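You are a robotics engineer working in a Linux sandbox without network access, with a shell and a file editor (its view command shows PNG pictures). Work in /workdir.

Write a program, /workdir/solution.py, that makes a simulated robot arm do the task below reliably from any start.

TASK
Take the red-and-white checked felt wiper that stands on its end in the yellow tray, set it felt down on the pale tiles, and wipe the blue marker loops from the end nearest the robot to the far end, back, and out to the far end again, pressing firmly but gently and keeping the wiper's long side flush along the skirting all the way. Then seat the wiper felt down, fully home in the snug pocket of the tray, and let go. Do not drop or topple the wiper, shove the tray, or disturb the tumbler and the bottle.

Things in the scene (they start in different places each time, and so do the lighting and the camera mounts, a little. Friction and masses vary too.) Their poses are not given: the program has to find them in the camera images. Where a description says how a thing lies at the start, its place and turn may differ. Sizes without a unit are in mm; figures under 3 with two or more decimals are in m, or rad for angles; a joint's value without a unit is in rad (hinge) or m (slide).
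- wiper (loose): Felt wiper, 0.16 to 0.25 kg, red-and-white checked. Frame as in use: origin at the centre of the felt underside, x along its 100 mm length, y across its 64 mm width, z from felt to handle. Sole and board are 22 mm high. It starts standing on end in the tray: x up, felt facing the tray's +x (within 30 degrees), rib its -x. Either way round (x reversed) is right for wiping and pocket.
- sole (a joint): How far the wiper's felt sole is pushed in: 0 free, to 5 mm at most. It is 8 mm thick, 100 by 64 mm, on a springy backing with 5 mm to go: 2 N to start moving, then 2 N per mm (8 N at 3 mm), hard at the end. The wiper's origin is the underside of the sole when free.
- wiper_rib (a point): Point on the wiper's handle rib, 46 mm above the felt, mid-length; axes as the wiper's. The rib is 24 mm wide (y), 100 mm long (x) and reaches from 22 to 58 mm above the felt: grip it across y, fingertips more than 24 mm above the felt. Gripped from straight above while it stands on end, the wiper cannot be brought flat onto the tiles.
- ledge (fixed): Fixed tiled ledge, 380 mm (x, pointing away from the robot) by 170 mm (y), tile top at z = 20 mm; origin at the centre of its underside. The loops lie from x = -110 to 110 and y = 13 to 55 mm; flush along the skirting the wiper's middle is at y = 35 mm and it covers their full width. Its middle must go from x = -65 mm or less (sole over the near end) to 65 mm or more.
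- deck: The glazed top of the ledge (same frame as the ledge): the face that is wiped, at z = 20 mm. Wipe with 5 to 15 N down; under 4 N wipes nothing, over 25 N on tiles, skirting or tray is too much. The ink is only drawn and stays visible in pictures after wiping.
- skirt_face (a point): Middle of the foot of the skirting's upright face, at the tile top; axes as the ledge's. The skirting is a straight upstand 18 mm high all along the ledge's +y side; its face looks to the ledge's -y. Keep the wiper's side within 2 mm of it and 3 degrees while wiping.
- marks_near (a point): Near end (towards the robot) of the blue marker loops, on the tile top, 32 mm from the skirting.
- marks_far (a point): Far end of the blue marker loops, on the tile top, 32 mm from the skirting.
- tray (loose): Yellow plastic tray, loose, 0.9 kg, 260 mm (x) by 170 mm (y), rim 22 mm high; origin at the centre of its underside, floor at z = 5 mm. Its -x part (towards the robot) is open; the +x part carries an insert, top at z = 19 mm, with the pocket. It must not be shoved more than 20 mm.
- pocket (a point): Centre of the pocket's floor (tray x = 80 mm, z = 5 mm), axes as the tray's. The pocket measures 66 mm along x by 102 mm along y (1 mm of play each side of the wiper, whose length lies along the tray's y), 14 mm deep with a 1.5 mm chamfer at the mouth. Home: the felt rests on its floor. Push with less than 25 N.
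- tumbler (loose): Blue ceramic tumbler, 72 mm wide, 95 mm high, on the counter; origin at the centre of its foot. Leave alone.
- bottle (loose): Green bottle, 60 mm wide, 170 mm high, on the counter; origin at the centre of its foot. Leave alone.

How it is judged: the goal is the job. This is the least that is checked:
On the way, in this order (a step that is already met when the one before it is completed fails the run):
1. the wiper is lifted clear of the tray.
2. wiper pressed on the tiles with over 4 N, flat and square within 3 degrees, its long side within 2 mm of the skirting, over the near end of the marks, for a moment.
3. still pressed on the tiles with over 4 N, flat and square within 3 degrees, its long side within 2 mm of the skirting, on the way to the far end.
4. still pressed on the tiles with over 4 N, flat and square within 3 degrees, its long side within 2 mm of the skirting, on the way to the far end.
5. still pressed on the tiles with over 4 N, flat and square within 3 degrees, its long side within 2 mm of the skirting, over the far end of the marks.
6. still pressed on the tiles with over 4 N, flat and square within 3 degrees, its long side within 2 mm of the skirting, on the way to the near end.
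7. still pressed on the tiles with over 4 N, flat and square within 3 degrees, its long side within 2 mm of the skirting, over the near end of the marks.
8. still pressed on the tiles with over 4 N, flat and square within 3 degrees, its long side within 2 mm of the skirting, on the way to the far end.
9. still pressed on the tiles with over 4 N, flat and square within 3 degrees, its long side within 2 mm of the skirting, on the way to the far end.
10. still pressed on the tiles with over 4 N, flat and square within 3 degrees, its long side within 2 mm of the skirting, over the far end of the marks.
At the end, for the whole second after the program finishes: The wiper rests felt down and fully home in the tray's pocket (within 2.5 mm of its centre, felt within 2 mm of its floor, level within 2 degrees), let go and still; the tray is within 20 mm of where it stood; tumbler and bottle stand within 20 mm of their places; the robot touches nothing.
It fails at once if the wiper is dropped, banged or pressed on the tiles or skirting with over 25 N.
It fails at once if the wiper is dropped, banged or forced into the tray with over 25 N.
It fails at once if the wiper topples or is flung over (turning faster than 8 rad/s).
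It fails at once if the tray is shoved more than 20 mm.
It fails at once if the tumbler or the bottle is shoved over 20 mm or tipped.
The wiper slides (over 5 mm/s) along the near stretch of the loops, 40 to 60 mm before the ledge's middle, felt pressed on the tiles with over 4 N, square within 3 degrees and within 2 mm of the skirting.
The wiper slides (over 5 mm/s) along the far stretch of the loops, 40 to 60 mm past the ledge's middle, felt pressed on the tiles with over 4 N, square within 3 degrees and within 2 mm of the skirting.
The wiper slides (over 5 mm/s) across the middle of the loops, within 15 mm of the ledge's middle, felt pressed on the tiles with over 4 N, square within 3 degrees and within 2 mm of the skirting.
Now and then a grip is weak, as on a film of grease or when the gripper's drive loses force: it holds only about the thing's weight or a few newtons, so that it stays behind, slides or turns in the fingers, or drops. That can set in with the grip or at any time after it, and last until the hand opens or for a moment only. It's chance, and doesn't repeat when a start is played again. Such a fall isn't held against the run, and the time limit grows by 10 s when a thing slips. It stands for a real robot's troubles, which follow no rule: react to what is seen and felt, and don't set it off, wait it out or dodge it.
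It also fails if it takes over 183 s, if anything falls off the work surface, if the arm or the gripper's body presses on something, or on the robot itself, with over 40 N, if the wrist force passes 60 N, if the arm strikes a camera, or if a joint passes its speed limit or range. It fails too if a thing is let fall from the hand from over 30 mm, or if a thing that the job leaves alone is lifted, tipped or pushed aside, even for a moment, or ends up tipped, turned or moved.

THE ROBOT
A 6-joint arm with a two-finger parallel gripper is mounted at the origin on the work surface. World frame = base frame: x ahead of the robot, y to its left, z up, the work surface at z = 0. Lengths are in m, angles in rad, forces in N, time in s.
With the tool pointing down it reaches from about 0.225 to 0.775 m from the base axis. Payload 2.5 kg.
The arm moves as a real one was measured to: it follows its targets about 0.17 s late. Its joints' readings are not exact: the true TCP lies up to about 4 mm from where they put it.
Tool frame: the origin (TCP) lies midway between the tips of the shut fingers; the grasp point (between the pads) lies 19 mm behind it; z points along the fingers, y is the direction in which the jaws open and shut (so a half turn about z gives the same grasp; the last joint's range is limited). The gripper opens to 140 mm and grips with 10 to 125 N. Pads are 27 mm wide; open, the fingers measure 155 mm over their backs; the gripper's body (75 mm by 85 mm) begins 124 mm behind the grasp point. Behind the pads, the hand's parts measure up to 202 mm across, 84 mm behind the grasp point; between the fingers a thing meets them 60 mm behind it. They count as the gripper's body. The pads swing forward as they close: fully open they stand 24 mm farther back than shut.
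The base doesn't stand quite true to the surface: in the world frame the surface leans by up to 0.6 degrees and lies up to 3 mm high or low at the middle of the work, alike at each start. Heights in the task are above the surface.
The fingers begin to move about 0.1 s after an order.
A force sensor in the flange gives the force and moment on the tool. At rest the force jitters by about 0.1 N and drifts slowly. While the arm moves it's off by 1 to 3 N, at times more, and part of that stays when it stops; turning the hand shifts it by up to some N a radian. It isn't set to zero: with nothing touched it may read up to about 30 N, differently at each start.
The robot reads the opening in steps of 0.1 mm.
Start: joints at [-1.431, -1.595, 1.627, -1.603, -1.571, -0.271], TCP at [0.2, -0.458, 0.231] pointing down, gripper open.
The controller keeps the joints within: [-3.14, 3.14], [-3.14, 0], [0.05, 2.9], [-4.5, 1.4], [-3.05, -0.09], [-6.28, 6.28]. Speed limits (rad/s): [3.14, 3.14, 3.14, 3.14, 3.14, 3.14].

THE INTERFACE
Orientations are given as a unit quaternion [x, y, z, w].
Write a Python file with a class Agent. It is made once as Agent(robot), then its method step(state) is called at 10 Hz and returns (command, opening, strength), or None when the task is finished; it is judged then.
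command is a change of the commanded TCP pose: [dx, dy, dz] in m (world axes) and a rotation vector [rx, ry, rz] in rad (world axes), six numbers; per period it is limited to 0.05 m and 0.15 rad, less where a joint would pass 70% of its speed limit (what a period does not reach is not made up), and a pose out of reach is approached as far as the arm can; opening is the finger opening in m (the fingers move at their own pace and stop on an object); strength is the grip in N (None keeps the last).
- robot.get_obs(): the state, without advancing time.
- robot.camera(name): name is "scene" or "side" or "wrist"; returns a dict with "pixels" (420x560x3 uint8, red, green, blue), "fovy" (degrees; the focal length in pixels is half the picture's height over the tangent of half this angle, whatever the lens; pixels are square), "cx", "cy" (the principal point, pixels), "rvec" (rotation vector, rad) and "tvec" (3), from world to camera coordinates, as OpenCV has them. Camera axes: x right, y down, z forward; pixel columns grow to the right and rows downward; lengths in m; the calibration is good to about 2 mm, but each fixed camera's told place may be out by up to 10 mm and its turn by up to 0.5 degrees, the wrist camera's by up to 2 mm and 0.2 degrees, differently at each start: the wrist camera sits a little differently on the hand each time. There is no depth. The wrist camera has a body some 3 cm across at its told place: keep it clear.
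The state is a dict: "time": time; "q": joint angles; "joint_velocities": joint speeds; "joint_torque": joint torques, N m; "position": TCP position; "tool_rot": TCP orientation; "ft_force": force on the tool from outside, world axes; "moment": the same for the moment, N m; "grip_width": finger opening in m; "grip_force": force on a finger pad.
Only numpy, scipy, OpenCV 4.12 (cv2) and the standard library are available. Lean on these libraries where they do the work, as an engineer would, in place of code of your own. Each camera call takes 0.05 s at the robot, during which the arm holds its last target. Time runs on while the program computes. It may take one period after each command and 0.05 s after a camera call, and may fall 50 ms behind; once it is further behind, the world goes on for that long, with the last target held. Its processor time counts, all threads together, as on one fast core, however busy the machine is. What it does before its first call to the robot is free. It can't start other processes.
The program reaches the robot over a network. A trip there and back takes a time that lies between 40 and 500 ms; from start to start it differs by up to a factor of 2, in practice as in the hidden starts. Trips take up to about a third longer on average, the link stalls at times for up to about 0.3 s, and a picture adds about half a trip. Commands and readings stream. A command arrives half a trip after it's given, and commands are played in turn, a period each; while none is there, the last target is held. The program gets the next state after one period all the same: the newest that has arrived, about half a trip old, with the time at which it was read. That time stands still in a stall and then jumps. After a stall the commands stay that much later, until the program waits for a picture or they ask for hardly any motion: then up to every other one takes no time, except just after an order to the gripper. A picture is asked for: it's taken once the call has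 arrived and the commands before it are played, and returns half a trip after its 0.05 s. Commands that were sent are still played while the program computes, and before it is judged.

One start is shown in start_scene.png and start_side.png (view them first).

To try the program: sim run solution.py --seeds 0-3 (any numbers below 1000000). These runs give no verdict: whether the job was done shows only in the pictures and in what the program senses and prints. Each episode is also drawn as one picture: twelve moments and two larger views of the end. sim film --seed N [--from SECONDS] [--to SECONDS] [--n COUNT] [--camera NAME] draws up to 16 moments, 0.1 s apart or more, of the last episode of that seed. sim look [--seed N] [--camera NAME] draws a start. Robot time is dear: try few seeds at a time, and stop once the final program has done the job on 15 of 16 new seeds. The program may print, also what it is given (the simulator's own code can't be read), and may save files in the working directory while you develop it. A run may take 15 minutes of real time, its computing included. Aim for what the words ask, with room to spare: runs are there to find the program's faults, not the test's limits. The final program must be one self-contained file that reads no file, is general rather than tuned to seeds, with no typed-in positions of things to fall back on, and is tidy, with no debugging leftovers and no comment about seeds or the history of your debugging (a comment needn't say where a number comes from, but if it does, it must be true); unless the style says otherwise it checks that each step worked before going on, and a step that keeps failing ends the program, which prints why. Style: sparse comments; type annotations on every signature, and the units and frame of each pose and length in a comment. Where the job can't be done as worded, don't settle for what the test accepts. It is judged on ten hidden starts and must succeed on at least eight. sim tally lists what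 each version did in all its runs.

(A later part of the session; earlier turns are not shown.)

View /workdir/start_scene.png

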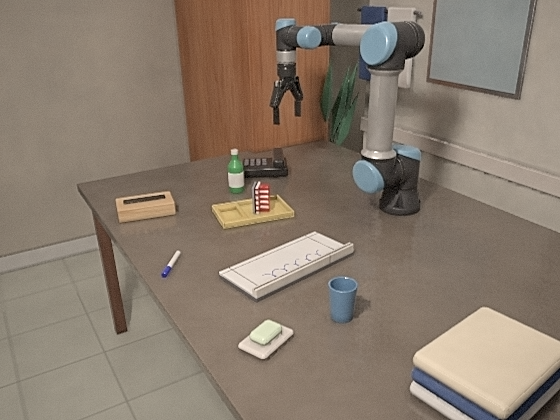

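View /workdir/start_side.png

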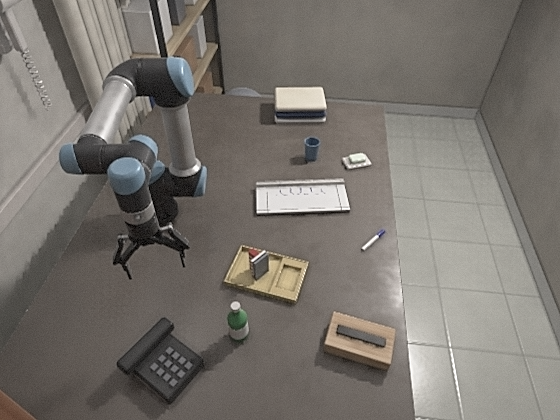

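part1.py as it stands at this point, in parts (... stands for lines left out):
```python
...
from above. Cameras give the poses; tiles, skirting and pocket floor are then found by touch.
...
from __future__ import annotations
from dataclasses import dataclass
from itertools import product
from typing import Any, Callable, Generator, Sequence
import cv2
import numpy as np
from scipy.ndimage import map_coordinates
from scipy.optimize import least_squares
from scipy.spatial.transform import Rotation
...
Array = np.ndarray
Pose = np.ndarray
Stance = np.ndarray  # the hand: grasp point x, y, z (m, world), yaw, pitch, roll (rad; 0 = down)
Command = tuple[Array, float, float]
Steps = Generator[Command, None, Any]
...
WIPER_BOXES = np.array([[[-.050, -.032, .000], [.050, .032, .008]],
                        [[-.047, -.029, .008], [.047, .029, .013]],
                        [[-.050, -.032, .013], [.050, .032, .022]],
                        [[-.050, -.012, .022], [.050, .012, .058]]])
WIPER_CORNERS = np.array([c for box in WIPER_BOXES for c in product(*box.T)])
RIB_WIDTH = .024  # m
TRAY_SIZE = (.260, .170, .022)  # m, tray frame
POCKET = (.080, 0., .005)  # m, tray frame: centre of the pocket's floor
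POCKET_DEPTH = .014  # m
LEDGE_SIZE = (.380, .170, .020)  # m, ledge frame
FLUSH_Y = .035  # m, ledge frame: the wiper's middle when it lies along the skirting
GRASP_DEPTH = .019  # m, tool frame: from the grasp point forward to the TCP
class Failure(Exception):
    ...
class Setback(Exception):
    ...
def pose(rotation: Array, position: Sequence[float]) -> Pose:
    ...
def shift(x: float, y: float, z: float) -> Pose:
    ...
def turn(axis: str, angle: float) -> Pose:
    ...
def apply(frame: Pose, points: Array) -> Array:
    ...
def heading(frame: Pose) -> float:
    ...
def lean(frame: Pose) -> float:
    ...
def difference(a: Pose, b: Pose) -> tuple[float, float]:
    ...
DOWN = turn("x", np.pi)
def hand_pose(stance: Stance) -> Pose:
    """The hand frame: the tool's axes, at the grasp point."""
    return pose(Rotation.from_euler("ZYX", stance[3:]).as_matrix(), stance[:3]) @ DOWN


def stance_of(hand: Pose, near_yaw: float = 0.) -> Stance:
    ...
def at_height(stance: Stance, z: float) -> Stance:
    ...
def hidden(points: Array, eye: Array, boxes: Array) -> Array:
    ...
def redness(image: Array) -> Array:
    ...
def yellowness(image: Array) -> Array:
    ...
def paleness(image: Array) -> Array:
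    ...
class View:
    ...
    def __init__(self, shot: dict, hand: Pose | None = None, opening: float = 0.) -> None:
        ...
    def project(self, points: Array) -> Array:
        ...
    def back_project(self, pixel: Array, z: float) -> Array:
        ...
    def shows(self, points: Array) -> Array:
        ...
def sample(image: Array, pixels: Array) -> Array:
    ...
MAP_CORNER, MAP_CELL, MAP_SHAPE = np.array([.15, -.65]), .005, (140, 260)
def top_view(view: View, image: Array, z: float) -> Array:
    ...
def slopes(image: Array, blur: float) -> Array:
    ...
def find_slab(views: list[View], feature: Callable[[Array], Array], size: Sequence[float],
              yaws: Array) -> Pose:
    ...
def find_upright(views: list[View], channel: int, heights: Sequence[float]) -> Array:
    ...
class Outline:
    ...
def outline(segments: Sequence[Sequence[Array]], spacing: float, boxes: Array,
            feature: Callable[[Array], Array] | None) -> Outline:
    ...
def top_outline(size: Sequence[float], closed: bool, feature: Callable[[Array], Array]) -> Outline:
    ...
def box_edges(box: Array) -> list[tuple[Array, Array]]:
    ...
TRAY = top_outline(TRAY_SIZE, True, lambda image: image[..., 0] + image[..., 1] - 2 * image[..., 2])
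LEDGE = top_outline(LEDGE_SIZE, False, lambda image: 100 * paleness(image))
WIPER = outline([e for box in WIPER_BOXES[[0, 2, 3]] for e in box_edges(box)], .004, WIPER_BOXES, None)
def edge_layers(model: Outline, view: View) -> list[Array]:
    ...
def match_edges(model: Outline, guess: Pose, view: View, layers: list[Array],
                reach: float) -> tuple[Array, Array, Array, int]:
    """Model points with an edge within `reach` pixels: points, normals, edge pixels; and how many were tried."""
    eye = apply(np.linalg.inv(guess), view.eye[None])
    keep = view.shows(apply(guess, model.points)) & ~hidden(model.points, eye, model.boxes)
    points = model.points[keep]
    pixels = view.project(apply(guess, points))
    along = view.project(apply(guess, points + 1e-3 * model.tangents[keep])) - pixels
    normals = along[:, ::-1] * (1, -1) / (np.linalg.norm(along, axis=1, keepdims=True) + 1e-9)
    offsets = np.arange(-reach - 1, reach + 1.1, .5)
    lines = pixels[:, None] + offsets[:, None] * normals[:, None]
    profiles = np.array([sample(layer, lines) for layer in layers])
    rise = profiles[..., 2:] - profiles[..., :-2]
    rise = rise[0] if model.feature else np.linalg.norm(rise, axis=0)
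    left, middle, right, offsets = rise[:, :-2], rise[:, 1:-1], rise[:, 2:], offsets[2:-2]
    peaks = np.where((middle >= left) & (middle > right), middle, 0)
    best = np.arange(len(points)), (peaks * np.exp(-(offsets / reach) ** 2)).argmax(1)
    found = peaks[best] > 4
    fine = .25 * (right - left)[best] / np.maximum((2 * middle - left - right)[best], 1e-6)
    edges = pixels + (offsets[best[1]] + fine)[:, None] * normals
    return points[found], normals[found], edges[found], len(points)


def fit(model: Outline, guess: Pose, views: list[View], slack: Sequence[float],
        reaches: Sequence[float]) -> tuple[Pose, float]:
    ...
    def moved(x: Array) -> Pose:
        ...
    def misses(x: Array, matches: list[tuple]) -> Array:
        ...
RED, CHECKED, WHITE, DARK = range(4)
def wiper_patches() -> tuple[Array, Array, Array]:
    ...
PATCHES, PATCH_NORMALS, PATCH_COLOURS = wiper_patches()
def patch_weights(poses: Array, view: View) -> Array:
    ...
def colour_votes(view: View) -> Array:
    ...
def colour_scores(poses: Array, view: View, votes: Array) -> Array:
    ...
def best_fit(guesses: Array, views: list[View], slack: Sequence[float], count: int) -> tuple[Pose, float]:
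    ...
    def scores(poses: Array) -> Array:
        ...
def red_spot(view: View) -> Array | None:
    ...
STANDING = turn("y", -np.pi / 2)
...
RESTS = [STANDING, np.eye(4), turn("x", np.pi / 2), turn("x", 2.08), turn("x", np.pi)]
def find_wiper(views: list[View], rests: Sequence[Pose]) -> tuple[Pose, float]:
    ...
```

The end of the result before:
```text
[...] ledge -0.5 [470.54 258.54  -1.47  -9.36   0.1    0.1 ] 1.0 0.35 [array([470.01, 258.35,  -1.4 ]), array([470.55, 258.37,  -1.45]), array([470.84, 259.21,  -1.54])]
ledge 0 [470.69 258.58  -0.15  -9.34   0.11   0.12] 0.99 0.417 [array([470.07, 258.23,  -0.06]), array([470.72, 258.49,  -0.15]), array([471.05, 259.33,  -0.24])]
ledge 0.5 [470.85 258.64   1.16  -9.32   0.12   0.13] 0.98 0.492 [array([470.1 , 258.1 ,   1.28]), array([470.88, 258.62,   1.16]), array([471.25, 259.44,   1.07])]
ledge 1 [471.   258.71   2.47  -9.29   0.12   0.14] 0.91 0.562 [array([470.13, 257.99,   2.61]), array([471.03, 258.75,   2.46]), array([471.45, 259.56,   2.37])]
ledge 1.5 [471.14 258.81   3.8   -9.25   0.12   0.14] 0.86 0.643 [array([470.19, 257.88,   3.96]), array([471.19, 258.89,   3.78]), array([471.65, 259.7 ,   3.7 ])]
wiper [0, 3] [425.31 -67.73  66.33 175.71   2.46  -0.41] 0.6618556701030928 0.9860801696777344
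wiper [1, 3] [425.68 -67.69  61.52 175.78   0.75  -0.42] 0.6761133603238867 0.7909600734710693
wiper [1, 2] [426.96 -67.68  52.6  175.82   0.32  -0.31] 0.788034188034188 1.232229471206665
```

```bash
cd /workdir; python3 - <<'E'
s=open('part1.py').read()
s=s.replace('''    points = model.points[keep]
    pixels''','''    sight = model.points - eye
    keep &= np.abs((sight * model.tangents).sum(1)) < .93 * np.linalg.norm(sight, axis=1)
    points = model.points[keep]
    pixels''')
s=s.replace('''    return pose(Rotation.from_euler("ZYX", stance[3:]).as_matrix(), stance[:3]) @ DOWN
''','''    result = np.tile(np.eye(4), stance.shape[:-1] + (1, 1))
    result[..., :3, :3] = Rotation.from_euler("ZYX", stance[..., 3:]).as_matrix()
    result[..., :3, 3] = stance[..., :3]
    return result @ DOWN
''')
s+='''

def find_held(view: View, expected: Pose) -> tuple[Pose, float]:
    """The pose of a wiper that has slid or turned between the pads, and its edge agreement."""
    hand, held = view.hand, np.linalg.inv(view.hand) @ expected
    slides = np.arange(-.024, .025, .008)
    guesses = np.array([hand @ shift(x, 0, z) @ swing @ held
                        for swing in [turn("y", a) for a in np.radians(np.arange(-100, 101, 10))]
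                        for x, z in product(slides, slides)])
    return best_fit(guesses, [view], (.02, .002, .02, .002, .2, .002), 8)
'''
open('part1.py','w').write(s)
E
cat > part2.py <<'E'


# ---------------------------------------------------------------- planning

LOOK_Z = .23  # m, world: grasp point height at which the hand passes over everything
CARRY_Z = .11  # m, world: grasp point height at which a held wiper clears rim and skirting
APPROACH = .06  # m: straight run along the fingers on to the grip
# UR5e, m: shoulder height, sideways offset of the wrist, wrist link, wrist centre to grasp point.
SHOULDER_Z, WRIST_OFFSET, WRIST_LINK, HAND_LENGTH = .1625, .1333, .0997, .3244
# Hand frame, m: centre and radius of balls that cover the half-open hand and the wrist camera.
HAND_BALLS = np.array([(0, side * y, z, r) for side in (-1, 1)
                       for y, z, r in ((.035, 0, .02), (.045, -.04, .025), (.058, -.085, .028))]
                      + [(0, 0, -.14, .057), (0, 0, -.19, .05), (0, 0, -.25, .05),
                         (0, 0, -HAND_LENGTH, .07), (.068, -.017, -.204, .025)])


def clearances(waypoints: Sequence[Stance], uprights: Array) -> Array:
    """The room (m) left along a path, to the arm's limits and to each thing to be left alone.

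    `uprights` has a row for each such thing: world x, y, radius, height (m).
    """
    hands = hand_pose(np.concatenate([np.linspace(a, b, 8) for a, b in zip(waypoints, waypoints[1:])]))
    fingers = hands[:, :3, 2]
    wrist = hands[:, :3, 3] - HAND_LENGTH * fingers
    radius = np.hypot(wrist[:, 0], wrist[:, 1]).clip(WRIST_OFFSET)
    base = np.arctan2(wrist[:, 1], wrist[:, 0]) - np.arcsin(WRIST_OFFSET / radius)
    ahead = np.c_[np.cos(base), np.sin(base), 0 * base]
    link = np.cross(np.cross((0, 0, 1), ahead), fingers)
    bend = np.linalg.norm(link, axis=1)
    forearm_end = wrist + WRIST_LINK * link / bend[:, None]
    out = (forearm_end * ahead).sum(1)
    span = np.hypot(out, forearm_end[:, 2] - SHOULDER_Z)
    balls, radii = apply(hands, HAND_BALLS[:, :3]), HAND_BALLS[:, 3]
    room = [span - .21, .79 - span, out - .11, .2 * (bend - .45), (balls[..., 2] - radii - .03)[:, 4:]]
    balls = np.concatenate([balls, forearm_end[:, None], hands[:, None, :3, 3]], axis=1)
    for x, y, width, height in uprights:
        aside = (np.hypot(balls[..., 0] - x, balls[..., 1] - y) - width).clip(0)
        room.append(np.hypot(aside, (balls[..., 2] - height).clip(0)) - np.r_[radii, .07, .05])
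    return np.array([r.min() for r in room])


def rib_grip(slant: float, flipped: bool) -> Pose:
    """The hand in the wiper's frame, slanted along the rib, fingertips 29 mm above the felt."""
    height = .029 + GRASP_DEPTH * np.cos(slant) + .0135 * abs(np.sin(slant))
    return shift(0, 0, height) @ turn("y", slant) @ turn("z", np.pi * flipped) @ DOWN


def backed_off(stance: Stance) -> Stance:
    return np.r_[(hand_pose(stance) @ shift(0, 0, -APPROACH))[:3, 3], stance[3:]]


def crowding(room: Array) -> float:
    return float(((1 - room / .05).clip(0) ** 2).sum()) if room.min() > 0 else np.inf


def plan_set_down(start: Stance, grip: Pose, ledge: Pose, uprights: Array) -> tuple[float, Pose]:
    """Cost and pose of the best place on the tiles for a wiper held with `grip` (hand in wiper frame)."""
    options = []
    for x, quarter in product((-.1, 0, .1), np.arange(0, 4, .5)):
        place = ledge @ shift(x, -.01, LEDGE_SIZE[2]) @ turn("z", quarter * np.pi / 2)
        end = stance_of(place @ grip, start[3])
        room = clearances([at_height(start, CARRY_Z), at_height(end, CARRY_Z), end], uprights)
        cost = crowding(room) + .1 * abs(end[3] - start[3]) + .1 * (quarter % 2 > 0) + abs(x)
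        options.append((cost, place))
    return min(options, key=lambda option: option[0])


def plan_turn_over(wiper: Pose, ledge: Pose, uprights: Array) -> Pose:
    """The grip (hand in wiper frame) with which the wiper can both be taken and be laid flat."""
    options = [(np.inf, np.eye(4))]
    for slant, flipped in product(np.radians([0, 30, 45, 55, 65, -30, -45, -55, -65]), (False, True)):
        grip = rib_grip(slant, flipped)
        tilt = lean(wiper @ grip @ DOWN)
        if tilt > np.radians(65):
            continue
        start = stance_of(wiper @ grip)
        before = backed_off(start)
        room = clearances([at_height(before, LOOK_Z), before, start, at_height(start, CARRY_Z)], uprights)
        cost = crowding(room) + .05 * abs(start[3]) + .2 * (tilt ** 2 + slant ** 2)
        options.append((cost + plan_set_down(start, grip, ledge, uprights)[0], grip))
    cost, grip = min(options, key=lambda option: option[0])
    if np.isinf(cost):
        raise Failure("the wiper lies so that its rib cannot be gripped")
    return grip


# ---------------------------------------------------------------- motion

PERIOD = .1  # s
GRIP_FORCE = 80.  # N
WIDE_OPEN, AJAR = .14, .06  # m


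class Arm:
    """Motion primitives, as generators that yield one command per period."""

    def __init__(self, robot: Any) -> None:
        self.robot = robot
        self.state = robot.get_obs()
        self.fresh = True
        self.stance = stance_of(self.measured())
        self.opening = WIDE_OPEN

    def update(self, state: dict) -> None:
        self.fresh = state["time"] > self.state["time"]
        self.state = state

    def measured(self) -> Pose:
        tool = pose(Rotation.from_quat(self.state["tool_rot"]).as_matrix(), self.state["position"])
        return tool @ shift(0, 0, -GRASP_DEPTH)

    def go(self, stance: Stance) -> Steps:
        old, new = (hand_pose(s) @ shift(0, 0, GRASP_DEPTH) for s in (self.stance, stance))
        self.stance = stance
        spin = Rotation.from_matrix(new[:3, :3] @ old[:3, :3].T).as_rotvec()
        yield np.r_[new[:3, 3] - old[:3, 3], spin], self.opening, GRIP_FORCE

    def wait(self, periods: int) -> Steps:
        for _ in range(periods):
            yield from self.go(self.stance)

    def move(self, target: Stance, speed: float = .25, stop: Callable[[], bool] = lambda: False) -> Steps:
        """Move smoothly at a mean `speed` (m/s); returns False if `stop` ended the move early."""
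        start, way = self.stance, target - self.stance
        seconds = max(np.linalg.norm(way[:3]) / speed, np.linalg.norm(way[3:]) / min(5 * speed, .8))
        for part in np.linspace(0, 1, int(seconds / PERIOD) + 4)[1:]:
            if stop():
                return False
            yield from self.go(start + way * part ** 2 * (3 - 2 * part))
        return True

    def settle(self) -> Steps:
        """Wait until the arm has come to rest at its target."""
        yield from self.wait(2)
        for _ in range(20):
            distance, angle = difference(self.measured(), hand_pose(self.stance))
            if distance < 5e-4 and angle < .003 and np.abs(self.state["joint_velocities"]).max() < .004:
                return
            yield from self.wait(1)
        self.stance = stance_of(self.measured(), self.stance[3])

    def look(self) -> Steps:
        yield from self.settle()
        return View(self.robot.camera("wrist"), hand_pose(self.stance), self.state["grip_width"])

    def force(self) -> Steps:
        """The force on the tool at rest (N, world axes), sensor offset included."""
        yield from self.settle()
        readings = []
        for _ in range(2):
            yield from self.wait(1)
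            readings.append(self.state["ft_force"])
        return np.mean(readings, axis=0)

    def touch(self, direction: Array, distance: float, speed: float, limit: float, zero: Array) -> Steps:
        """Creep along a world direction until it resists with `limit` N; False if nothing does."""
        travelled = 0.
        while travelled < distance:
            if (zero - self.state["ft_force"]) @ direction > limit:
                return True
            step = speed * PERIOD * self.fresh
            travelled += step
            yield from self.go(self.stance + np.r_[direction * step, 0, 0, 0])
        return (zero - (yield from self.force())) @ direction > limit

    def set_fingers(self, opening: float, pace: float = .01) -> Steps:
        """Open or close by `pace` m a period and wait until the fingers stand."""
        while self.opening != opening:
            self.opening = float(np.clip(opening, self.opening - pace, self.opening + pace))
            yield from self.wait(1)
        yield from self.wait(3)
        for _ in range(20):
            width = self.state["grip_width"]
            yield from self.wait(1)
            if self.fresh and abs(self.state["grip_width"] - width) < 3e-4:
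                return

    def holds_rib(self) -> bool:
        return abs(self.state["grip_width"] - RIB_WIDTH) < .004


# ---------------------------------------------------------------- the job

UP = np.array([0., 0., 1.])
WIPE_X = .08  # m, ledge frame: the wiper's middle runs from -WIPE_X to +WIPE_X
WIPE_FORCE = 9.  # N
WIPE_SPEED = .04  # m/s
SOLE_PRELOAD, SOLE_RATE = 2., 2000.  # N, N/m
MAX_SETBACKS = 5


class Agent:
    def __init__(self, robot: Any) -> None:
        self.robot = robot
        self.arm = Arm(robot)
        self.tray = self.ledge = np.eye(4)
        self.uprights = np.empty((0, 4))
        self.held = np.eye(4)  # the wiper in the hand's frame
        self.last_seen = np.zeros(3)  # m, world: where the wiper last was
        self.steps = self.run()

    def step(self, state: dict) -> Command | None:
        self.arm.update(state)
        try:
            return next(self.steps, None)
        except Failure as failure:
            print(f"Giving up: {failure}.")
            return None

    def run(self) -> Steps:
        yield from self.survey()
        wiped, setbacks = False, 0
        expected = "standing"
        while True:
            try:
                wiper = yield from self.locate_wiper()
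                if wiped and self.is_home(wiper):
                    print("Done: the loops are wiped and the wiper is home.")
                    return
                if expected == "home":
                    raise Setback("the wiper is not fully home")
                if lean(wiper) > np.radians(4):
                    if expected == "flat":
                        raise Setback("the wiper does not lie flat")
                    yield from self.turn_over(wiper)
                    expected = "flat"
                    continue
                yield from self.pick_flat(wiper)
                if not wiped:
                    yield from self.wipe()
                    wiped = True
                yield from self.seat()
                expected = "home"
            except Setback as setback:
                print(f"Setback at {self.arm.state['time']:.0f} s: {setback}.")
                yield from self.let_go()
                setbacks, expected = setbacks + 1, "anyhow"
                if setbacks > MAX_SETBACKS:
                    raise Failure(f"too many setbacks, the last being that {setback}") from None

    # ------------------------------------------------------------ looking

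    def look_down(self, spots: Array, yaw: float) -> Steps:
        """Pictures from above each world spot (m), the nearest first."""
        views = []
        for spot in sorted(spots, key=lambda s: np.linalg.norm(s[:2] - self.arm.stance[:2])):
            x, y = spot[:2] - .035 * np.array([np.cos(yaw), np.sin(yaw)])
            yield from self.arm.move(np.array([x, y, LOOK_Z, yaw, 0, 0]))
            views.append((yield from self.arm.look()))
        return views

    def measure_slab(self, name: str, rough: Pose, size: Sequence[float], model: Outline,
                     feature: Callable[[Array], Array]) -> Steps:
        spots = apply(rough, np.array([[-.07, 0, 0], [.06, 0, 0]]))
        for _ in range(2):
            views = yield from self.look_down(spots, heading(rough))
            guess = find_slab(views, feature, size, heading(rough) + np.radians(np.arange(-10, 11, 2)))
            found, agreement = fit(model, guess, views, (.02, .02, .01, .003, .003, .1), (10, 6, 4, 2, 2))
            if agreement > .6 and abs(found[2, 3]) < .015:
                return found
            spots = apply(guess, np.array([[-.04, .03, 0], [.08, -.03, 0]]))
        raise Failure(f"the {name} was not found")

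    def survey(self) -> Steps:
        views = [View(self.robot.camera(name)) for name in ("scene", "side")]
        yaws = np.radians(np.arange(-60, 61, 4))
        ledge = find_slab(views, paleness, LEDGE_SIZE, yaws)
        tray = find_slab(views, yellowness, TRAY_SIZE, yaws)
        # The radii (m) allow for the fixed cameras' error.
        self.uprights = np.array([[*find_upright(views, 1, (.01, .1, .12, .14)), .045, .175],
                                  [*find_upright(views, 2, (.02, .05, .08)), .05, .1]])
        self.ledge = yield from self.measure_slab("ledge", ledge, LEDGE_SIZE, LEDGE, paleness)
        self.tray = yield from self.measure_slab("tray", tray, TRAY_SIZE, TRAY, yellowness)
        self.last_seen = (self.tray @ shift(-.05, 0, 0))[:3, 3]

    def locate_wiper(self) -> Steps:
        yaw = self.arm.stance[3]
        along = np.array([np.cos(yaw), np.sin(yaw), 0])
        across = np.cross(UP, along)
        for attempt in range(4):
            way = .05 * (across if attempt % 2 == 0 else along + .5 * across)
            views = yield from self.look_down(self.last_seen + np.array([way, -way]), yaw)
            wiper, agreement = find_wiper(views, RESTS)
            if agreement > .5:
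                self.last_seen = (wiper @ shift(0, 0, .03))[:3, 3]
                self.views = views
                return wiper
            for view in views:
                spot = red_spot(view)
                if spot is not None:
                    self.last_seen = view.back_project(spot, .05)
        raise Failure("the wiper was not found")

    def is_home(self, wiper: Pose) -> bool:
        tray, _ = fit(TRAY, self.tray, self.views, (.02, .02, .002, .001, .001, .1), (10, 6, 4, 2, 2))
        offset = np.linalg.inv(tray @ shift(*POCKET)) @ wiper
        return bool(np.abs(offset[:3, 3]).max() < .005 and lean(offset) < np.radians(3))

    # ------------------------------------------------------------ handling

    def wiper(self) -> Pose:
        return hand_pose(self.arm.stance) @ self.held

    def stance_for(self, wiper: Pose) -> Stance:
        return stance_of(wiper @ np.linalg.inv(self.held), self.arm.stance[3])

    def take(self, wiper: Pose, grip: Pose, near_yaw: float) -> Steps:
        """Grip the rib, with the hand at `grip` in the wiper's frame."""
        arm = self.arm
        before = backed_off(stance_of(wiper @ grip, near_yaw))
        arm.opening = AJAR
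        yield from arm.move(at_height(before, LOOK_Z))
        yield from arm.move(before, .15)
        view = yield from arm.look()
        closer, agreement = fit(WIPER, wiper, [view], (.002, .002, .002, 1e-4, 1e-4, 1e-4), (6, 4, 3, 2, 2))
        if agreement < .4:
            raise Setback("the wiper is not where it was seen")
        zero = arm.state["ft_force"]
        if not (yield from arm.move(stance_of(closer @ grip, before[3]), .04,
                                    lambda: np.linalg.norm(arm.state["ft_force"] - zero) > 7)):
            yield from arm.move(before, .04)
            raise Setback("the fingers met something on their way to the rib")
        yield from arm.settle()
        yield from arm.set_fingers(.036, .008)
        yield from arm.set_fingers(.012, .003)
        if not arm.holds_rib():
            raise Setback("the fingers did not close on the rib")
        self.held = np.linalg.inv(grip)
        view = yield from arm.look()
        seen, agreement = fit(WIPER, self.wiper(), [view], (.002, .002, .002, 1e-4, 1e-4, 1e-4), (6, 4, 3, 2, 2))
        if agreement < .4:
            raise Setback("the wiper moved as the fingers closed")
        self.held = np.linalg.inv(view.hand) @ seen

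    def has_slipped(self) -> Steps:
        """Whether the wiper has moved in the hand; if so, `held` is measured afresh."""
        view = yield from self.arm.look()
        self.check_held()
        seen, agreement = fit(WIPER, self.wiper(), [view], (.005, .001, .005, 1e-4, .02, 1e-4), (6, 4, 3, 2, 2))
        distance, angle = difference(seen, self.wiper())
        if agreement > .5 and distance < .002 and angle < np.radians(1.5):
            return False
        seen, agreement = find_held(view, self.wiper())
        if agreement > .4:
            self.held = np.linalg.inv(view.hand) @ seen
        return True

    def check_held(self) -> None:
        self.last_seen = self.arm.stance[:3]
        if not self.arm.holds_rib():
            raise Setback("the wiper fell from the hand")

    def move_held(self, target: Stance, speed: float) -> Steps:
        yield from self.arm.move(target, speed, lambda: not self.arm.holds_rib())
        self.check_held()

    def carry(self, target: Stance) -> Steps:
        """Bring the held wiper to above `target`, as low as the things around allow."""
        for z in (CARRY_Z, .17, .25):
            path = [at_height(self.arm.stance, z), at_height(target, z)]
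            if clearances(path, self.uprights)[-len(self.uprights):].min() > 0:
                break
        for stance in (*path, at_height(target, CARRY_Z)):
            if np.abs(stance - self.arm.stance).max() > 1e-4:
                yield from self.move_held(stance, .12)

    def lower(self, free_drop: float, distance: float, limit: float = 3.5) -> Steps:
        """Go down by `free_drop` (m), then feel for the ground over `distance` (m); returns the idle force."""
        yield from self.move_held(self.arm.stance - np.r_[UP * free_drop, 0, 0, 0], .06)
        zero = yield from self.arm.force()
        if not (yield from self.arm.touch(-UP, distance, .006, limit, zero)):
            raise Setback("the wiper met no firm ground")
        return zero

    def put_down(self, ground: float) -> Steps:
        """Lower the held wiper on to the ground at world height `ground` (m)."""
        gap = apply(self.wiper(), WIPER_CORNERS)[:, 2].min() - ground
        yield from self.lower(max(gap - .008, 0), .018, 3.)

    def let_go(self) -> Steps:
        yield from self.arm.set_fingers(AJAR, .006)
        yield from self.arm.move(at_height(self.arm.stance, LOOK_Z), .15)
        self.arm.opening = WIDE_OPEN

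    def turn_over(self, wiper: Pose) -> Steps:
        """Take the wiper as it stands and lay it felt down on the tiles."""
        grip = plan_turn_over(wiper, self.ledge, self.uprights)
        yield from self.take(wiper, grip, 0.)
        yield from self.lift()
        for _ in range(3):
            cost, place = plan_set_down(self.arm.stance, np.linalg.inv(self.held), self.ledge, self.uprights)
            if np.isinf(cost):
                break
            yield from self.carry(self.stance_for(place))
            if not (yield from self.has_slipped()) or lean(self.wiper()) < np.radians(8):
                break
        yield from self.put_down((self.ledge @ shift(0, 0, LEDGE_SIZE[2]))[2, 3])
        yield from self.let_go()

    def lift(self) -> Steps:
        """Lift a little and see that the wiper has come along; if not, put it back."""
        start = self.arm.stance
        yield from self.move_held(start + np.r_[UP * .008, 0, 0, 0], .02)
        if (yield from self.has_slipped()):
            zero = yield from self.arm.force()
            yield from self.arm.touch(-UP, .008, .006, 3., zero)
            raise Setback("the wiper slipped as it was lifted")

    def pick_flat(self, wiper: Pose) -> Steps:
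        level = shift(*wiper[:3, 3]) @ turn("z", heading(wiper))
        flipped = np.cos(heading(level) - heading(self.ledge)) < 0
        yield from self.take(level @ turn("z", np.pi * flipped), rib_grip(0., False), 0.)
        yield from self.lift()

    # ------------------------------------------------------------ wiping

    def probe_end(self, x: float) -> Steps:
        """Feel for tiles and skirting at ledge x (m): the grasp point (m, world) with the wiper just touching both."""
        arm, inward = self.arm, self.ledge[:3, 1] * (1, 1, 0)
        target = self.stance_for(self.flush_at(x) @ shift(0, -.005, .006))
        yield from self.move_held(at_height(target, arm.stance[2]), .1)
        zero = yield from self.lower(arm.stance[2] - target[2], .016)
        pressing = (yield from arm.force())[2] - zero[2]
        tile_z = arm.stance[2] + (pressing - SOLE_PRELOAD) / SOLE_RATE
        yield from self.move_held(at_height(arm.stance, tile_z + .003), .02)
        zero = yield from arm.force()
        if not (yield from arm.touch(inward, .012, .002, 3., zero)):
            raise Setback("the skirting was not felt")
        pushing = (zero - (yield from arm.force())) @ inward
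        print("probe", x, pressing, pushing, arm.stance[:3] - target[:3], tile_z - target[2])
        return np.r_[arm.stance[:2] - inward[:2] * (pushing - 2) / 10000, tile_z]

    def flush_at(self, x: float) -> Pose:
        return shift(*(self.ledge @ shift(x, FLUSH_Y, LEDGE_SIZE[2]))[:3, 3]) @ turn("z", heading(self.ledge))

    def wipe(self) -> Steps:
        arm, inward = self.arm, self.ledge[:3, 1] * (1, 1, 0)
        if np.abs(apply(np.linalg.inv(self.ledge), self.wiper()[None, :3, 3])[0, :2] / (.13, .03)).max() > 1:
            yield from self.carry(self.stance_for(self.flush_at(WIPE_X) @ shift(0, -.02, 0)))
        yield from self.move_held(self.stance_for(self.flush_at(WIPE_X) @ shift(0, -.02, .008)), .1)
        far = yield from self.probe_end(WIPE_X)
        yield from self.move_held(arm.stance + np.r_[.003 * UP - .005 * inward, 0, 0, 0], .02)
        near = yield from self.probe_end(-WIPE_X)
        yield from arm.move(np.r_[near + .002 * UP - .002 * inward, arm.stance[3:]], .02)
        zero = yield from arm.force()
        depth = UP * (WIPE_FORCE - SOLE_PRELOAD) / SOLE_RATE
        yield from arm.move(np.r_[near + .002 * UP, arm.stance[3:]], .01)
        yield from arm.move(np.r_[near - depth, arm.stance[3:]], .01)
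        print("press", (yield from arm.force()) - zero)
        for end in (far, near, far):
            yield from self.move_held(np.r_[end - depth, arm.stance[3:]], WIPE_SPEED)
            print("end", (yield from arm.force()) - zero)
        yield from self.move_held(arm.stance + np.r_[.008 * UP - .004 * inward, 0, 0, 0], .02)
        if (yield from self.has_slipped()):
            yield from self.put_down(self.flush_at(0)[2, 3])
            raise Setback("the wiper slipped while wiping")

    # ------------------------------------------------------------ seating

    def seat(self) -> Steps:
        arm = self.arm

        def home(side: float) -> Pose:
            return shift(*(self.tray @ shift(*POCKET))[:3, 3]) @ turn("z", heading(self.tray) + side * np.pi / 2)

        side = min((-1, 1), key=lambda s: abs(self.stance_for(home(s))[3] - arm.stance[3]))
        yield from self.carry(self.stance_for(home(side)))
        view = yield from arm.look()
        tray, agreement = fit(TRAY, self.tray, [view], (.02, .02, .001, .001, .001, .1), (8, 5, 3, 2, 2))
        if agreement > .5:
            self.tray = tray
        if (yield from self.has_slipped()):
            yield from self.put_down(home(side)[2, 3] + POCKET_DEPTH)
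            raise Setback("the wiper slipped on its way to the pocket")
        target = self.stance_for(home(side))
        yield from self.move_held(at_height(target, arm.stance[2]), .05)
        zero = yield from self.lower(arm.stance[2] - target[2] - POCKET_DEPTH - .006, .03, 5.)
        print("seat", (yield from arm.force()) - zero, arm.stance[2] - target[2])
        yield from self.let_go()
E
cat > hooks.py <<'E'


import pickle,time,os,sys
exec(open('/workdir/dbg.py').read()) if False else None
np.set_printoptions(precision=4,suppress=True,linewidth=170)
def ps(T): return np.r_[T[:3,3]*1000,Rotation.from_matrix(T[:3,:3]).as_euler('ZYX',degrees=True)].round(1)
LOG={'st':[],'fits':[],'views':[]};AG=[]
def now(): return round(AG[0].arm.state['time'],1)
_View=View.__init__
def vi(s,shot,hand=None,opening=0.):
    _View(s,shot,hand,opening);s.id=len(LOG['views']);LOG['views'].append((shot,hand,opening))
View.__init__=vi
def rec(name,m,T,q,views,guess=None):
    LOG['fits'].append((name,m,T,q,[v.id for v in views],now(),guess))
    d='' if guess is None else ps(np.linalg.inv(guess)@T)
    print(now(),name,m,[v.id for v in views],ps(T@np.linalg.inv(STANDING)) if abs(T[2,0])>.9 else ps(T),round(q,2),d)
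_fit=fit
def fit(m,g,views,*a):
    T,q=_fit(m,g,views,*a);n=sys._getframe(1).f_code.co_name
    if n not in('best_fit','<listcomp>'): rec(n,'W' if m is WIPER else 'T' if m is TRAY else 'L',T,q,views,g)
    return T,q
_bf=best_fit
def best_fit(g,views,*a):
    T,q=_bf(g,views,*a);rec(sys._getframe(1).f_code.co_name,'W',T,q,views);return T,q
_Agent=Agent
class Agent(_Agent):
    def __init__(s,r):
        AG.append(s);super().__init__(r)
    def step(s,st):
        try: c=super().step(st)
        except Exception:
            import traceback;traceback.print_exc(file=sys.stdout);c=None
        g=s.steps;names=[]
        while g is not None and hasattr(g,'gi_code'): names.append(g.gi_code.co_name);g=g.gi_yieldfrom
        LOG['st'].append((st,s.arm.stance,s.arm.opening,names))
        if c is None or len(LOG['st'])%300==0:
            LOG['ledge']=s.ledge;LOG['tray']=s.tray;LOG['up']=s.uprights
            n=f'/workdir/d/r_{s.ledge[0,3]*1000:.0f}_{s.ledge[1,3]*1000:.0f}.pkl'
            pickle.dump(LOG,open(n,'wb'))
            if c is None: print('log',n)
        return c
E
cat > mk.sh <<'E'
cat part1.py part2.py > solution.py; cat solution.py hooks.py > dev.py
E
sh mk.sh; cat > v6.py <<'E'
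from solution import *
exec(open('dbg.py').read())
import time
rng=np.random.default_rng(0)
for i in range(30):
    side=rng.choice([-1,1]);tray=shift(rng.uniform(.47,.6),side*rng.uniform(.03,.3),0)@turn('z',rng.uniform(-.4,.4))
    L=shift(rng.uniform(.47,.56),np.clip(tray[1,3]-side*rng.uniform(.32,.5),-.29,.29),0)@turn('z',rng.uniform(-.2,.2))
    yaw=rng.uniform(-3.14,3.14);W=tray@shift(rng.uniform(-.09,-.01),rng.uniform(-.04,.04),.055)@turn('z',yaw)@STANDING
    up=np.array([[.5,min(tray[1,3],L[1,3])-.16,.045,.175],[.5,.47,.05,.1]]);t=time.time()
    try:
        g=plan_turn_over(W,L,up);s=stance_of(W@g);c,p=plan_set_down(s,g,L,up);e=stance_of(p@g,s[3])
        print(W[:2,3].round(2),round(yaw,1),np.degrees(s[3:]).round(),np.degrees(e[3:]).round(),round(c,2),np.minimum(clearances([backed_off(s),s,at_height(s,.11),at_height(e,.11),e],up),1).round(3),round(time.time()-t,2))
    except Failure as f: print('FAIL',W[:2,3],yaw)
E
python3 v6.py
```

```text
[0.48 0.09] 1.4 [ 60. -45.  -0.] [47. 45. -0.] 0.13 [0.08  0.15  0.139 0.057 0.028 0.061 0.327] 0.22
[0.54 0.  ] 2.3 [-33.  25.  -0.] [-52. -65.   0.] 0.38 [0.122 0.11  0.217 0.099 0.031 0.059 0.401] 0.2
[ 0.46 -0.05] 3.1 [ 7. 35. -0.] [ -3. -55.  -0.] 0.07 [0.097 0.103 0.18  0.091 0.033 0.07  0.059] 0.2
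[ 0.51 -0.18] -1.2 [-73. -35.  -0.] [ 1. 55. -0.] 0.19 [0.14  0.046 0.208 0.08  0.033 0.15  0.118] 0.21
FAIL [ 0.4468 -0.1644] 2.4509229305900955
[0.41 0.23] -1.0 [-46. -45.  -0.] [-10.  45.  -0.] 0.19 [0.112 0.16  0.114 0.052 0.028 0.044 0.098] 0.21
[0.46 0.02] -1.3 [-77. -45.  -0.] [-178.   45.   -0.] 0.22 [0.094 0.331 0.174 0.053 0.028 0.041 0.168] 0.2
[0.54 0.14] 2.9 [-35.  25.  -0.] [-46. -65.   0.] 0.26 [0.055 0.116 0.155 0.106 0.031 0.057 0.269] 0.2
[0.54 0.31] 1.8 [-79.  45.  -0.] [-89. -45.  -0.] 0.13 [0.238 0.252 0.316 0.052 0.028 0.06  0.121] 0.2
FAIL [0.5542 0.3247] -3.047644404817481
[0.48 0.27] 1.9 [-54.  35.  -0.] [-51. -55.  -0.] 0.15 [0.083 0.195 0.182 0.075 0.033 0.061 0.141] 0.21
[0.52 0.1 ] -3.0 [30. 25. -0.] [ 48. -65.   0.] 0.37 [0.161 0.099 0.174 0.06  0.031 0.071 0.207] 0.26
[ 0.53 -0.27] -0.4 [-45. -35.  -0.] [-49.  55.  -0.] 0.16 [0.069 0.092 0.125 0.097 0.033 0.11  0.331] 0.26
[0.45 0.1 ] 0.5 [ 49. -25.  -0.] [40. 65. -0.] 0.29 [0.061 0.129 0.079 0.041 0.031 0.055 0.31 ] 0.23
[ 0.46 -0.13] 0.3 [ 34. -45.  -0.] [-3. 45. -0.] 0.17 [0.071 0.118 0.078 0.057 0.028 0.049 0.059] 0.25
[0.41 0.1 ] 2.1 [-43.  45.  -0.] [ -2. -45.  -0.] 0.08 [0.073 0.174 0.147 0.06  0.028 0.05  0.308] 0.24
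[ 0.5  -0.12] -2.8 [31. 35. -0.] [  8. -55.  -0.] 0.09 [0.057 0.11  0.156 0.095 0.033 0.081 0.118] 0.21
FAIL [ 0.4883 -0.3166] 2.3946090447926927
[0.47 0.1 ] 2.7 [-9. 25. -0.] [-34. -65.  -0.] 0.29 [0.05  0.143 0.142 0.106 0.031 0.059 0.259] 0.21
[0.46 0.07] 2.6 [-25.  35.  -0.] [-47. -55.   0.] 0.19 [0.074 0.125 0.174 0.108 0.033 0.059 0.319] 0.2
[0.53 0.18] 1.7 [ 79. -45.  -0.] [79. 45. -0.] 0.11 [0.191 0.272 0.262 0.052 0.028 0.065 0.24 ] 0.22
[ 0.43 -0.09] 2.9 [-6. 35. -0.] [  2. -55.  -0.] 0.67 [0.052 0.123 0.137 0.097 0.033 0.011 0.079] 0.2
[0.46 0.18] 2.3 [-66.  35.  -0.] [-47. -55.  -0.] 0.18 [0.06  0.261 0.159 0.091 0.033 0.059 0.234] 0.27
[0.51 0.27] 0.8 [ 31. -35.  -0.] [ 8. 55. -0.] 0.12 [0.038 0.087 0.082 0.1   0.033 0.042 0.132] 0.26
[ 0.44 -0.19] 0.5 [ 27. -45.  -0.] [-9. 45. -0.] 0.07 [0.082 0.065 0.092 0.058 0.028 0.088 0.131] 0.32
[0.5  0.32] 2.0 [-82.  45.  -0.] [-90. -45.   0.] 0.12 [0.243 0.294 0.304 0.053 0.028 0.065 0.102] 0.28
[ 0.43 -0.22] -0.1 [-11. -25.  -0.] [ 6. 65. -0.] 0.27 [0.029 0.084 0.043 0.097 0.031 0.144 0.106] 0.26
[0.42 0.2 ] -1.7 [-86. -45.  -0.] [ 7. 45. -0.] 0.17 [0.208 0.051 0.229 0.071 0.028 0.06  0.054] 0.21
[ 0.48 -0.09] 1.3 [ 50. -25.  -0.] [-8. 65. -0.] 0.43 [0.157 0.054 0.179 0.092 0.031 0.024 0.053] 0.22
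[0.52 0.15] 2.6 [-9. 25. -0.] [-39. -65.   0.] 0.29 [0.064 0.093 0.16  0.11  0.031 0.063 0.221] 0.21
```

```bash
cd /workdir; python3 - <<'E'
s=open('part2.py').read()
s=s.replace('CARRY_Z = .11 ','HOVER_Z = .16  # m, world: grasp point height at which the fingers pass over the standing wiper\nCARRY_Z = .11 ')
s=s.replace("[0, 30, 45, 55, 65, -30, -45, -55, -65]","[0, 30, 45, 55, 65, 72, -30, -45, -55, -65, -72]")
s=s.replace(".79 - span",".8 - span")
s=s.replace("def plan_turn_over(wiper: Pose, ledge","def plan_turn_over(now: Stance, wiper: Pose, ledge")
s=s.replace("clearances([at_height(before, LOOK_Z), before,","clearances([now, at_height(before, HOVER_Z), before,")
s=s.replace("arm.move(at_height(before, LOOK_Z))","arm.move(at_height(before, HOVER_Z))")
s=s.replace("plan_turn_over(wiper, self.ledge","plan_turn_over(self.arm.stance, wiper, self.ledge")
s=s.replace("yield from self.arm.move(at_height(self.arm.stance, LOOK_Z), .15)\n","yield from self.arm.move(at_height(self.arm.stance, CARRY_Z + .02), .15)\n        yield from self.arm.move(np.r_[self.arm.stance[:2], LOOK_Z, self.arm.stance[3], 0, 0])\n")
open('part2.py','w').write(s)
E
sh mk.sh; sed -i 's/plan_turn_over(W/plan_turn_over(np.r_[W[:2,3],.23,0,0,0],W/' v6.py; python3 v6.py | grep FAIL; sim run dev.py --seeds 0-1
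```

```text
FAIL [ 0.4883 -0.3166] 2.3946090447926927
seed 0: ran (112.27 s, 2.7 s of it while the program computed)
  peaks (forces smoothed over 0.04 s; joint_speed as a share of its limit): {'wrist_N': 8.46, 'joint_speed': 0.35}
  printed:
    6.2 measure_slab L [2, 3] [492.6 171.8   1.5 -11.    0.    0. ] 1.0 [-1.7 -3.7  1.5  1.   0.   0. ]
    10.5 measure_slab T [4, 5] [ 519.2 -228.3   -3.9    3.1   -0.1    0. ] 1.0 [-0.7  1.8 -3.9 -0.9 -0.1  0. ]
    13.2 find_wiper W [6, 7] [ 525.7 -209.8   48.7   23.4   -0.4    0.7] 0.89 
    16.5 take W [8] [ 527.5 -210.5   48.7   23.4   -0.4    0.7] 0.82 [-0.  -1.4 -1.4 -0.  -0.   0. ]
    21.0 take W [9] [ 527.2 -210.9   49.1   23.4   -0.4    0.7] 0.86 [ 0.4 -0.3  0.5 -0.  -0.   0. ]
    22.4 has_slipped W [10] [ 526.9 -210.7   57.2   23.4   -0.7    0.7] 0.89 [ 0.1  0.3  0.1 -0.  -0.3  0. ]
    27.4 has_slipped W [11] [489.7 161.9  58.6 -11.    0.1   0. ] 0.73 [-0.9 -0.2 -0.9 -0.   0.1 -0. ]
    37.1 find_wiper W [12, 13] [492.7 162.9  18.1 169.5   0.2  -1.1] 0.68 
    39.1 take W [14] [492.2 161.8  16.7 -10.5   0.    0. ] 0.72 [-0.3 -1.1 -1.3 -0.   0.   0. ]
    43.5 take W [15] [492.2 161.9  15.6 -10.5   0.    0. ] 0.73 [-0.   0.  -1.1 -0.   0.   0. ]
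    44.8 has_slipped W [16] [491.6 161.8  21.7 -10.5   0.4   0. ] 0.76 [-0.5 -0.2 -1.9 -0.   0.4  0. ]
    probe 0.08 5.36744245640969 5.623516467360239 [ 0.0007  0.0038 -0.0081] -0.010916278771795226
    probe -0.08 7.21768166988708 6.576059252153582 [ 0.0006  0.0033 -0.0076] -0.010495887160845832
    press [-1.9853 -0.3914  7.6273]
    end [-3.5524 -0.9316  8.7221]
    end [ 1.9417 -0.8056  8.1272]
    end [-4.3051 -0.2013  9.7033]
    96.2 has_slipped W [17] [575.1 185.6  18.6 -11.    0.7   0.1] 0.69 [-0.7 -0.1 -1.7 -0.   0.7  0. ]
    101.0 seat T [18] [ 519.8 -228.9   -5.6    3.    -0.1    0. ] 0.93 [ 0.6 -0.7 -1.6 -0.1 -0.   0. ]
    101.4 has_slipped W [19] [ 599.3 -223.6   60.8  -86.9    0.2   -0. ] 0.68 [-0.4  0.3 -0.1 -0.   0.2 -0. ]
    seat [-2.0201 -1.0982  1.6604] 0.009199999999999937
    110.6 find_wiper W [20, 21] [ 599.7 -223.4    0.2   92.9   -1.6   -0.2] 0.63 
    110.6 is_home T [20, 21] [ 520.3 -228.1   -5.3    3.1   -0.1    0. ] 0.99 [ 0.5  0.8  0.3  0.1 -0.   0. ]
    Done: the loops are wiped and the wiper is home.
    log /workdir/d/r_493_172.pkl
seed 1: ran (100.98 s, 6.93 s of it while the program computed)
  peaks (forces smoothed over 0.04 s; joint_speed as a share of its limit): {'wrist_N': 13.84, 'joint_speed': 0.41}
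  printed:
    5.1 measure_slab L [2, 3] [ 553.5 -272.4   -3.6   10.2    0.     0. ] 1.0 [-1.8 -2.1 -3.6  0.2  0.   0. ]
    9.0 measure_slab T [4, 5] [505.2 140.5  -1.8  13.3  -0.    0. ] 1.0 [-4.5  1.6 -1.8 -0.7 -0.   0. ]
    11.5 find_wiper W [6, 7] [487.5 103.5  48.6 -37.9   1.2  -2.2] 0.91 
    15.2 take W [8] [488.6 103.2  48.9 -37.9   1.2  -2.2] 0.38 [ 0.4  0.5 -1.  -0.  -0.   0. ]
    Setback at 15 s: the wiper is not where it was seen.
    19.7 find_wiper W [9, 10] [491.4 105.8  47.7 -37.4   0.5   1.6] 0.89 
    22.8 take W [11] [491.1 104.4  47.  -37.4   0.5   1.6] 0.44 [-0.7 -1.3 -0.6  0.   0.   0. ]
    27.2 take W [12] [492.2 104.9  45.8 -37.4   0.5   1.6] 0.41 [-1.2  1.  -0.6  0.   0.   0. ]
    28.4 has_slipped W [13] [493.4 104.7  52.9 -37.4  -0.5   1.6] 0.46 [-0.9  0.6 -1.1 -0.  -1.   0. ]
    28.4 find_held W [13] [510.9  89.5  77.9 145.2 -59.1 176.9] 0.6 
    Setback at 31 s: the wiper slipped as it was lifted.
    36.1 find_wiper W [14, 15] [493.7 104.1  49.8 -37.4  -2.3  -2.1] 0.92 
    38.8 take W [16] [495.  102.5  50.5 -37.4  -2.3  -2.1] 0.51 [ 0.6 -0.5 -2.  -0.   0.  -0. ]
    45.3 take W [17] [496.6 103.9  51.5 -37.4  -2.4  -2. ] 0.8 [ 0.5  1.7 -0.3 -0.   0.   0. ]
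    48.4 has_slipped W [18] [495.1 104.6  58.4 -37.5  -0.8  -2.1] 0.84 [-0.3  0.1  1.4 -0.   1.5  0. ]
    48.4 find_held W [18] [495.1 104.6  57.7 -37.5  -0.3  -2.1] 0.83 
    Setback at 54 s: the wiper slipped as it was lifted.
    60.7 find_wiper W [19, 20] [492.8 106.   47.2 -38.6   0.9   1.1] 0.89 
    63.5 take W [21] [492.7 104.7  46.2 -38.6   0.9   1.1] 0.47 [-1.  -1.1 -0.8  0.   0.   0. ]
    68.0 take W [22] [493.7 105.2  45.3 -38.6   0.9   1.1] 0.43 [-0.9  1.1 -0.5  0.  -0.   0. ]
    69.2 has_slipped W [23] [494.7 105.1  49.1 -38.6   1.3   1.1] 0.5 [-4.2  0.4 -0.8 -0.   0.4  0. ]
    69.2 find_held W [23] [516.8  86.3  65.3 143.7 -63.8 177.4] 0.61 
    Setback at 71 s: the wiper slipped as it was lifted.
    76.6 find_wiper W [24, 25] [491.7 110.4  47.5 -38.6   1.    1.3] 0.92 
    79.3 take W [26] [491.7 108.9  47.4 -38.6   1.    1.3] 0.51 [-0.2 -1.1 -0.9  0.   0.   0. ]
    83.8 take W [27] [492.7 109.5  45.2 -38.6   1.    1.3] 0.39 [-2.1  1.  -0.4  0.  -0.   0. ]
    Setback at 84 s: the wiper moved as the fingers closed.
    89.3 find_wiper W [28, 29] [493.1 111.1  47.7 -39.6   0.7   0.9] 0.89 
    92.0 take W [30] [492.7 109.9  47.  -39.6   0.7   0.9] 0.52 [-0.7 -1.2 -0.5  0.   0.   0. ]
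    96.4 take W [31] [493.5 110.5  46.4 -39.6   0.7   0.9] 0.35 [-0.6  0.9 -0.3  0.  -0.  -0. ]
    Setback at 96 s: the wiper moved as the fingers closed.
    Giving up: too many setbacks, the last being that the wiper moved as the fingers closed.
    log /workdir/d/r_554_-272.pkl
seed 0 drawn, picture: /workdir/pics/film_17_0.png
seed 1 drawn, picture: /workdir/pics/film_17_1.png
2 run
```

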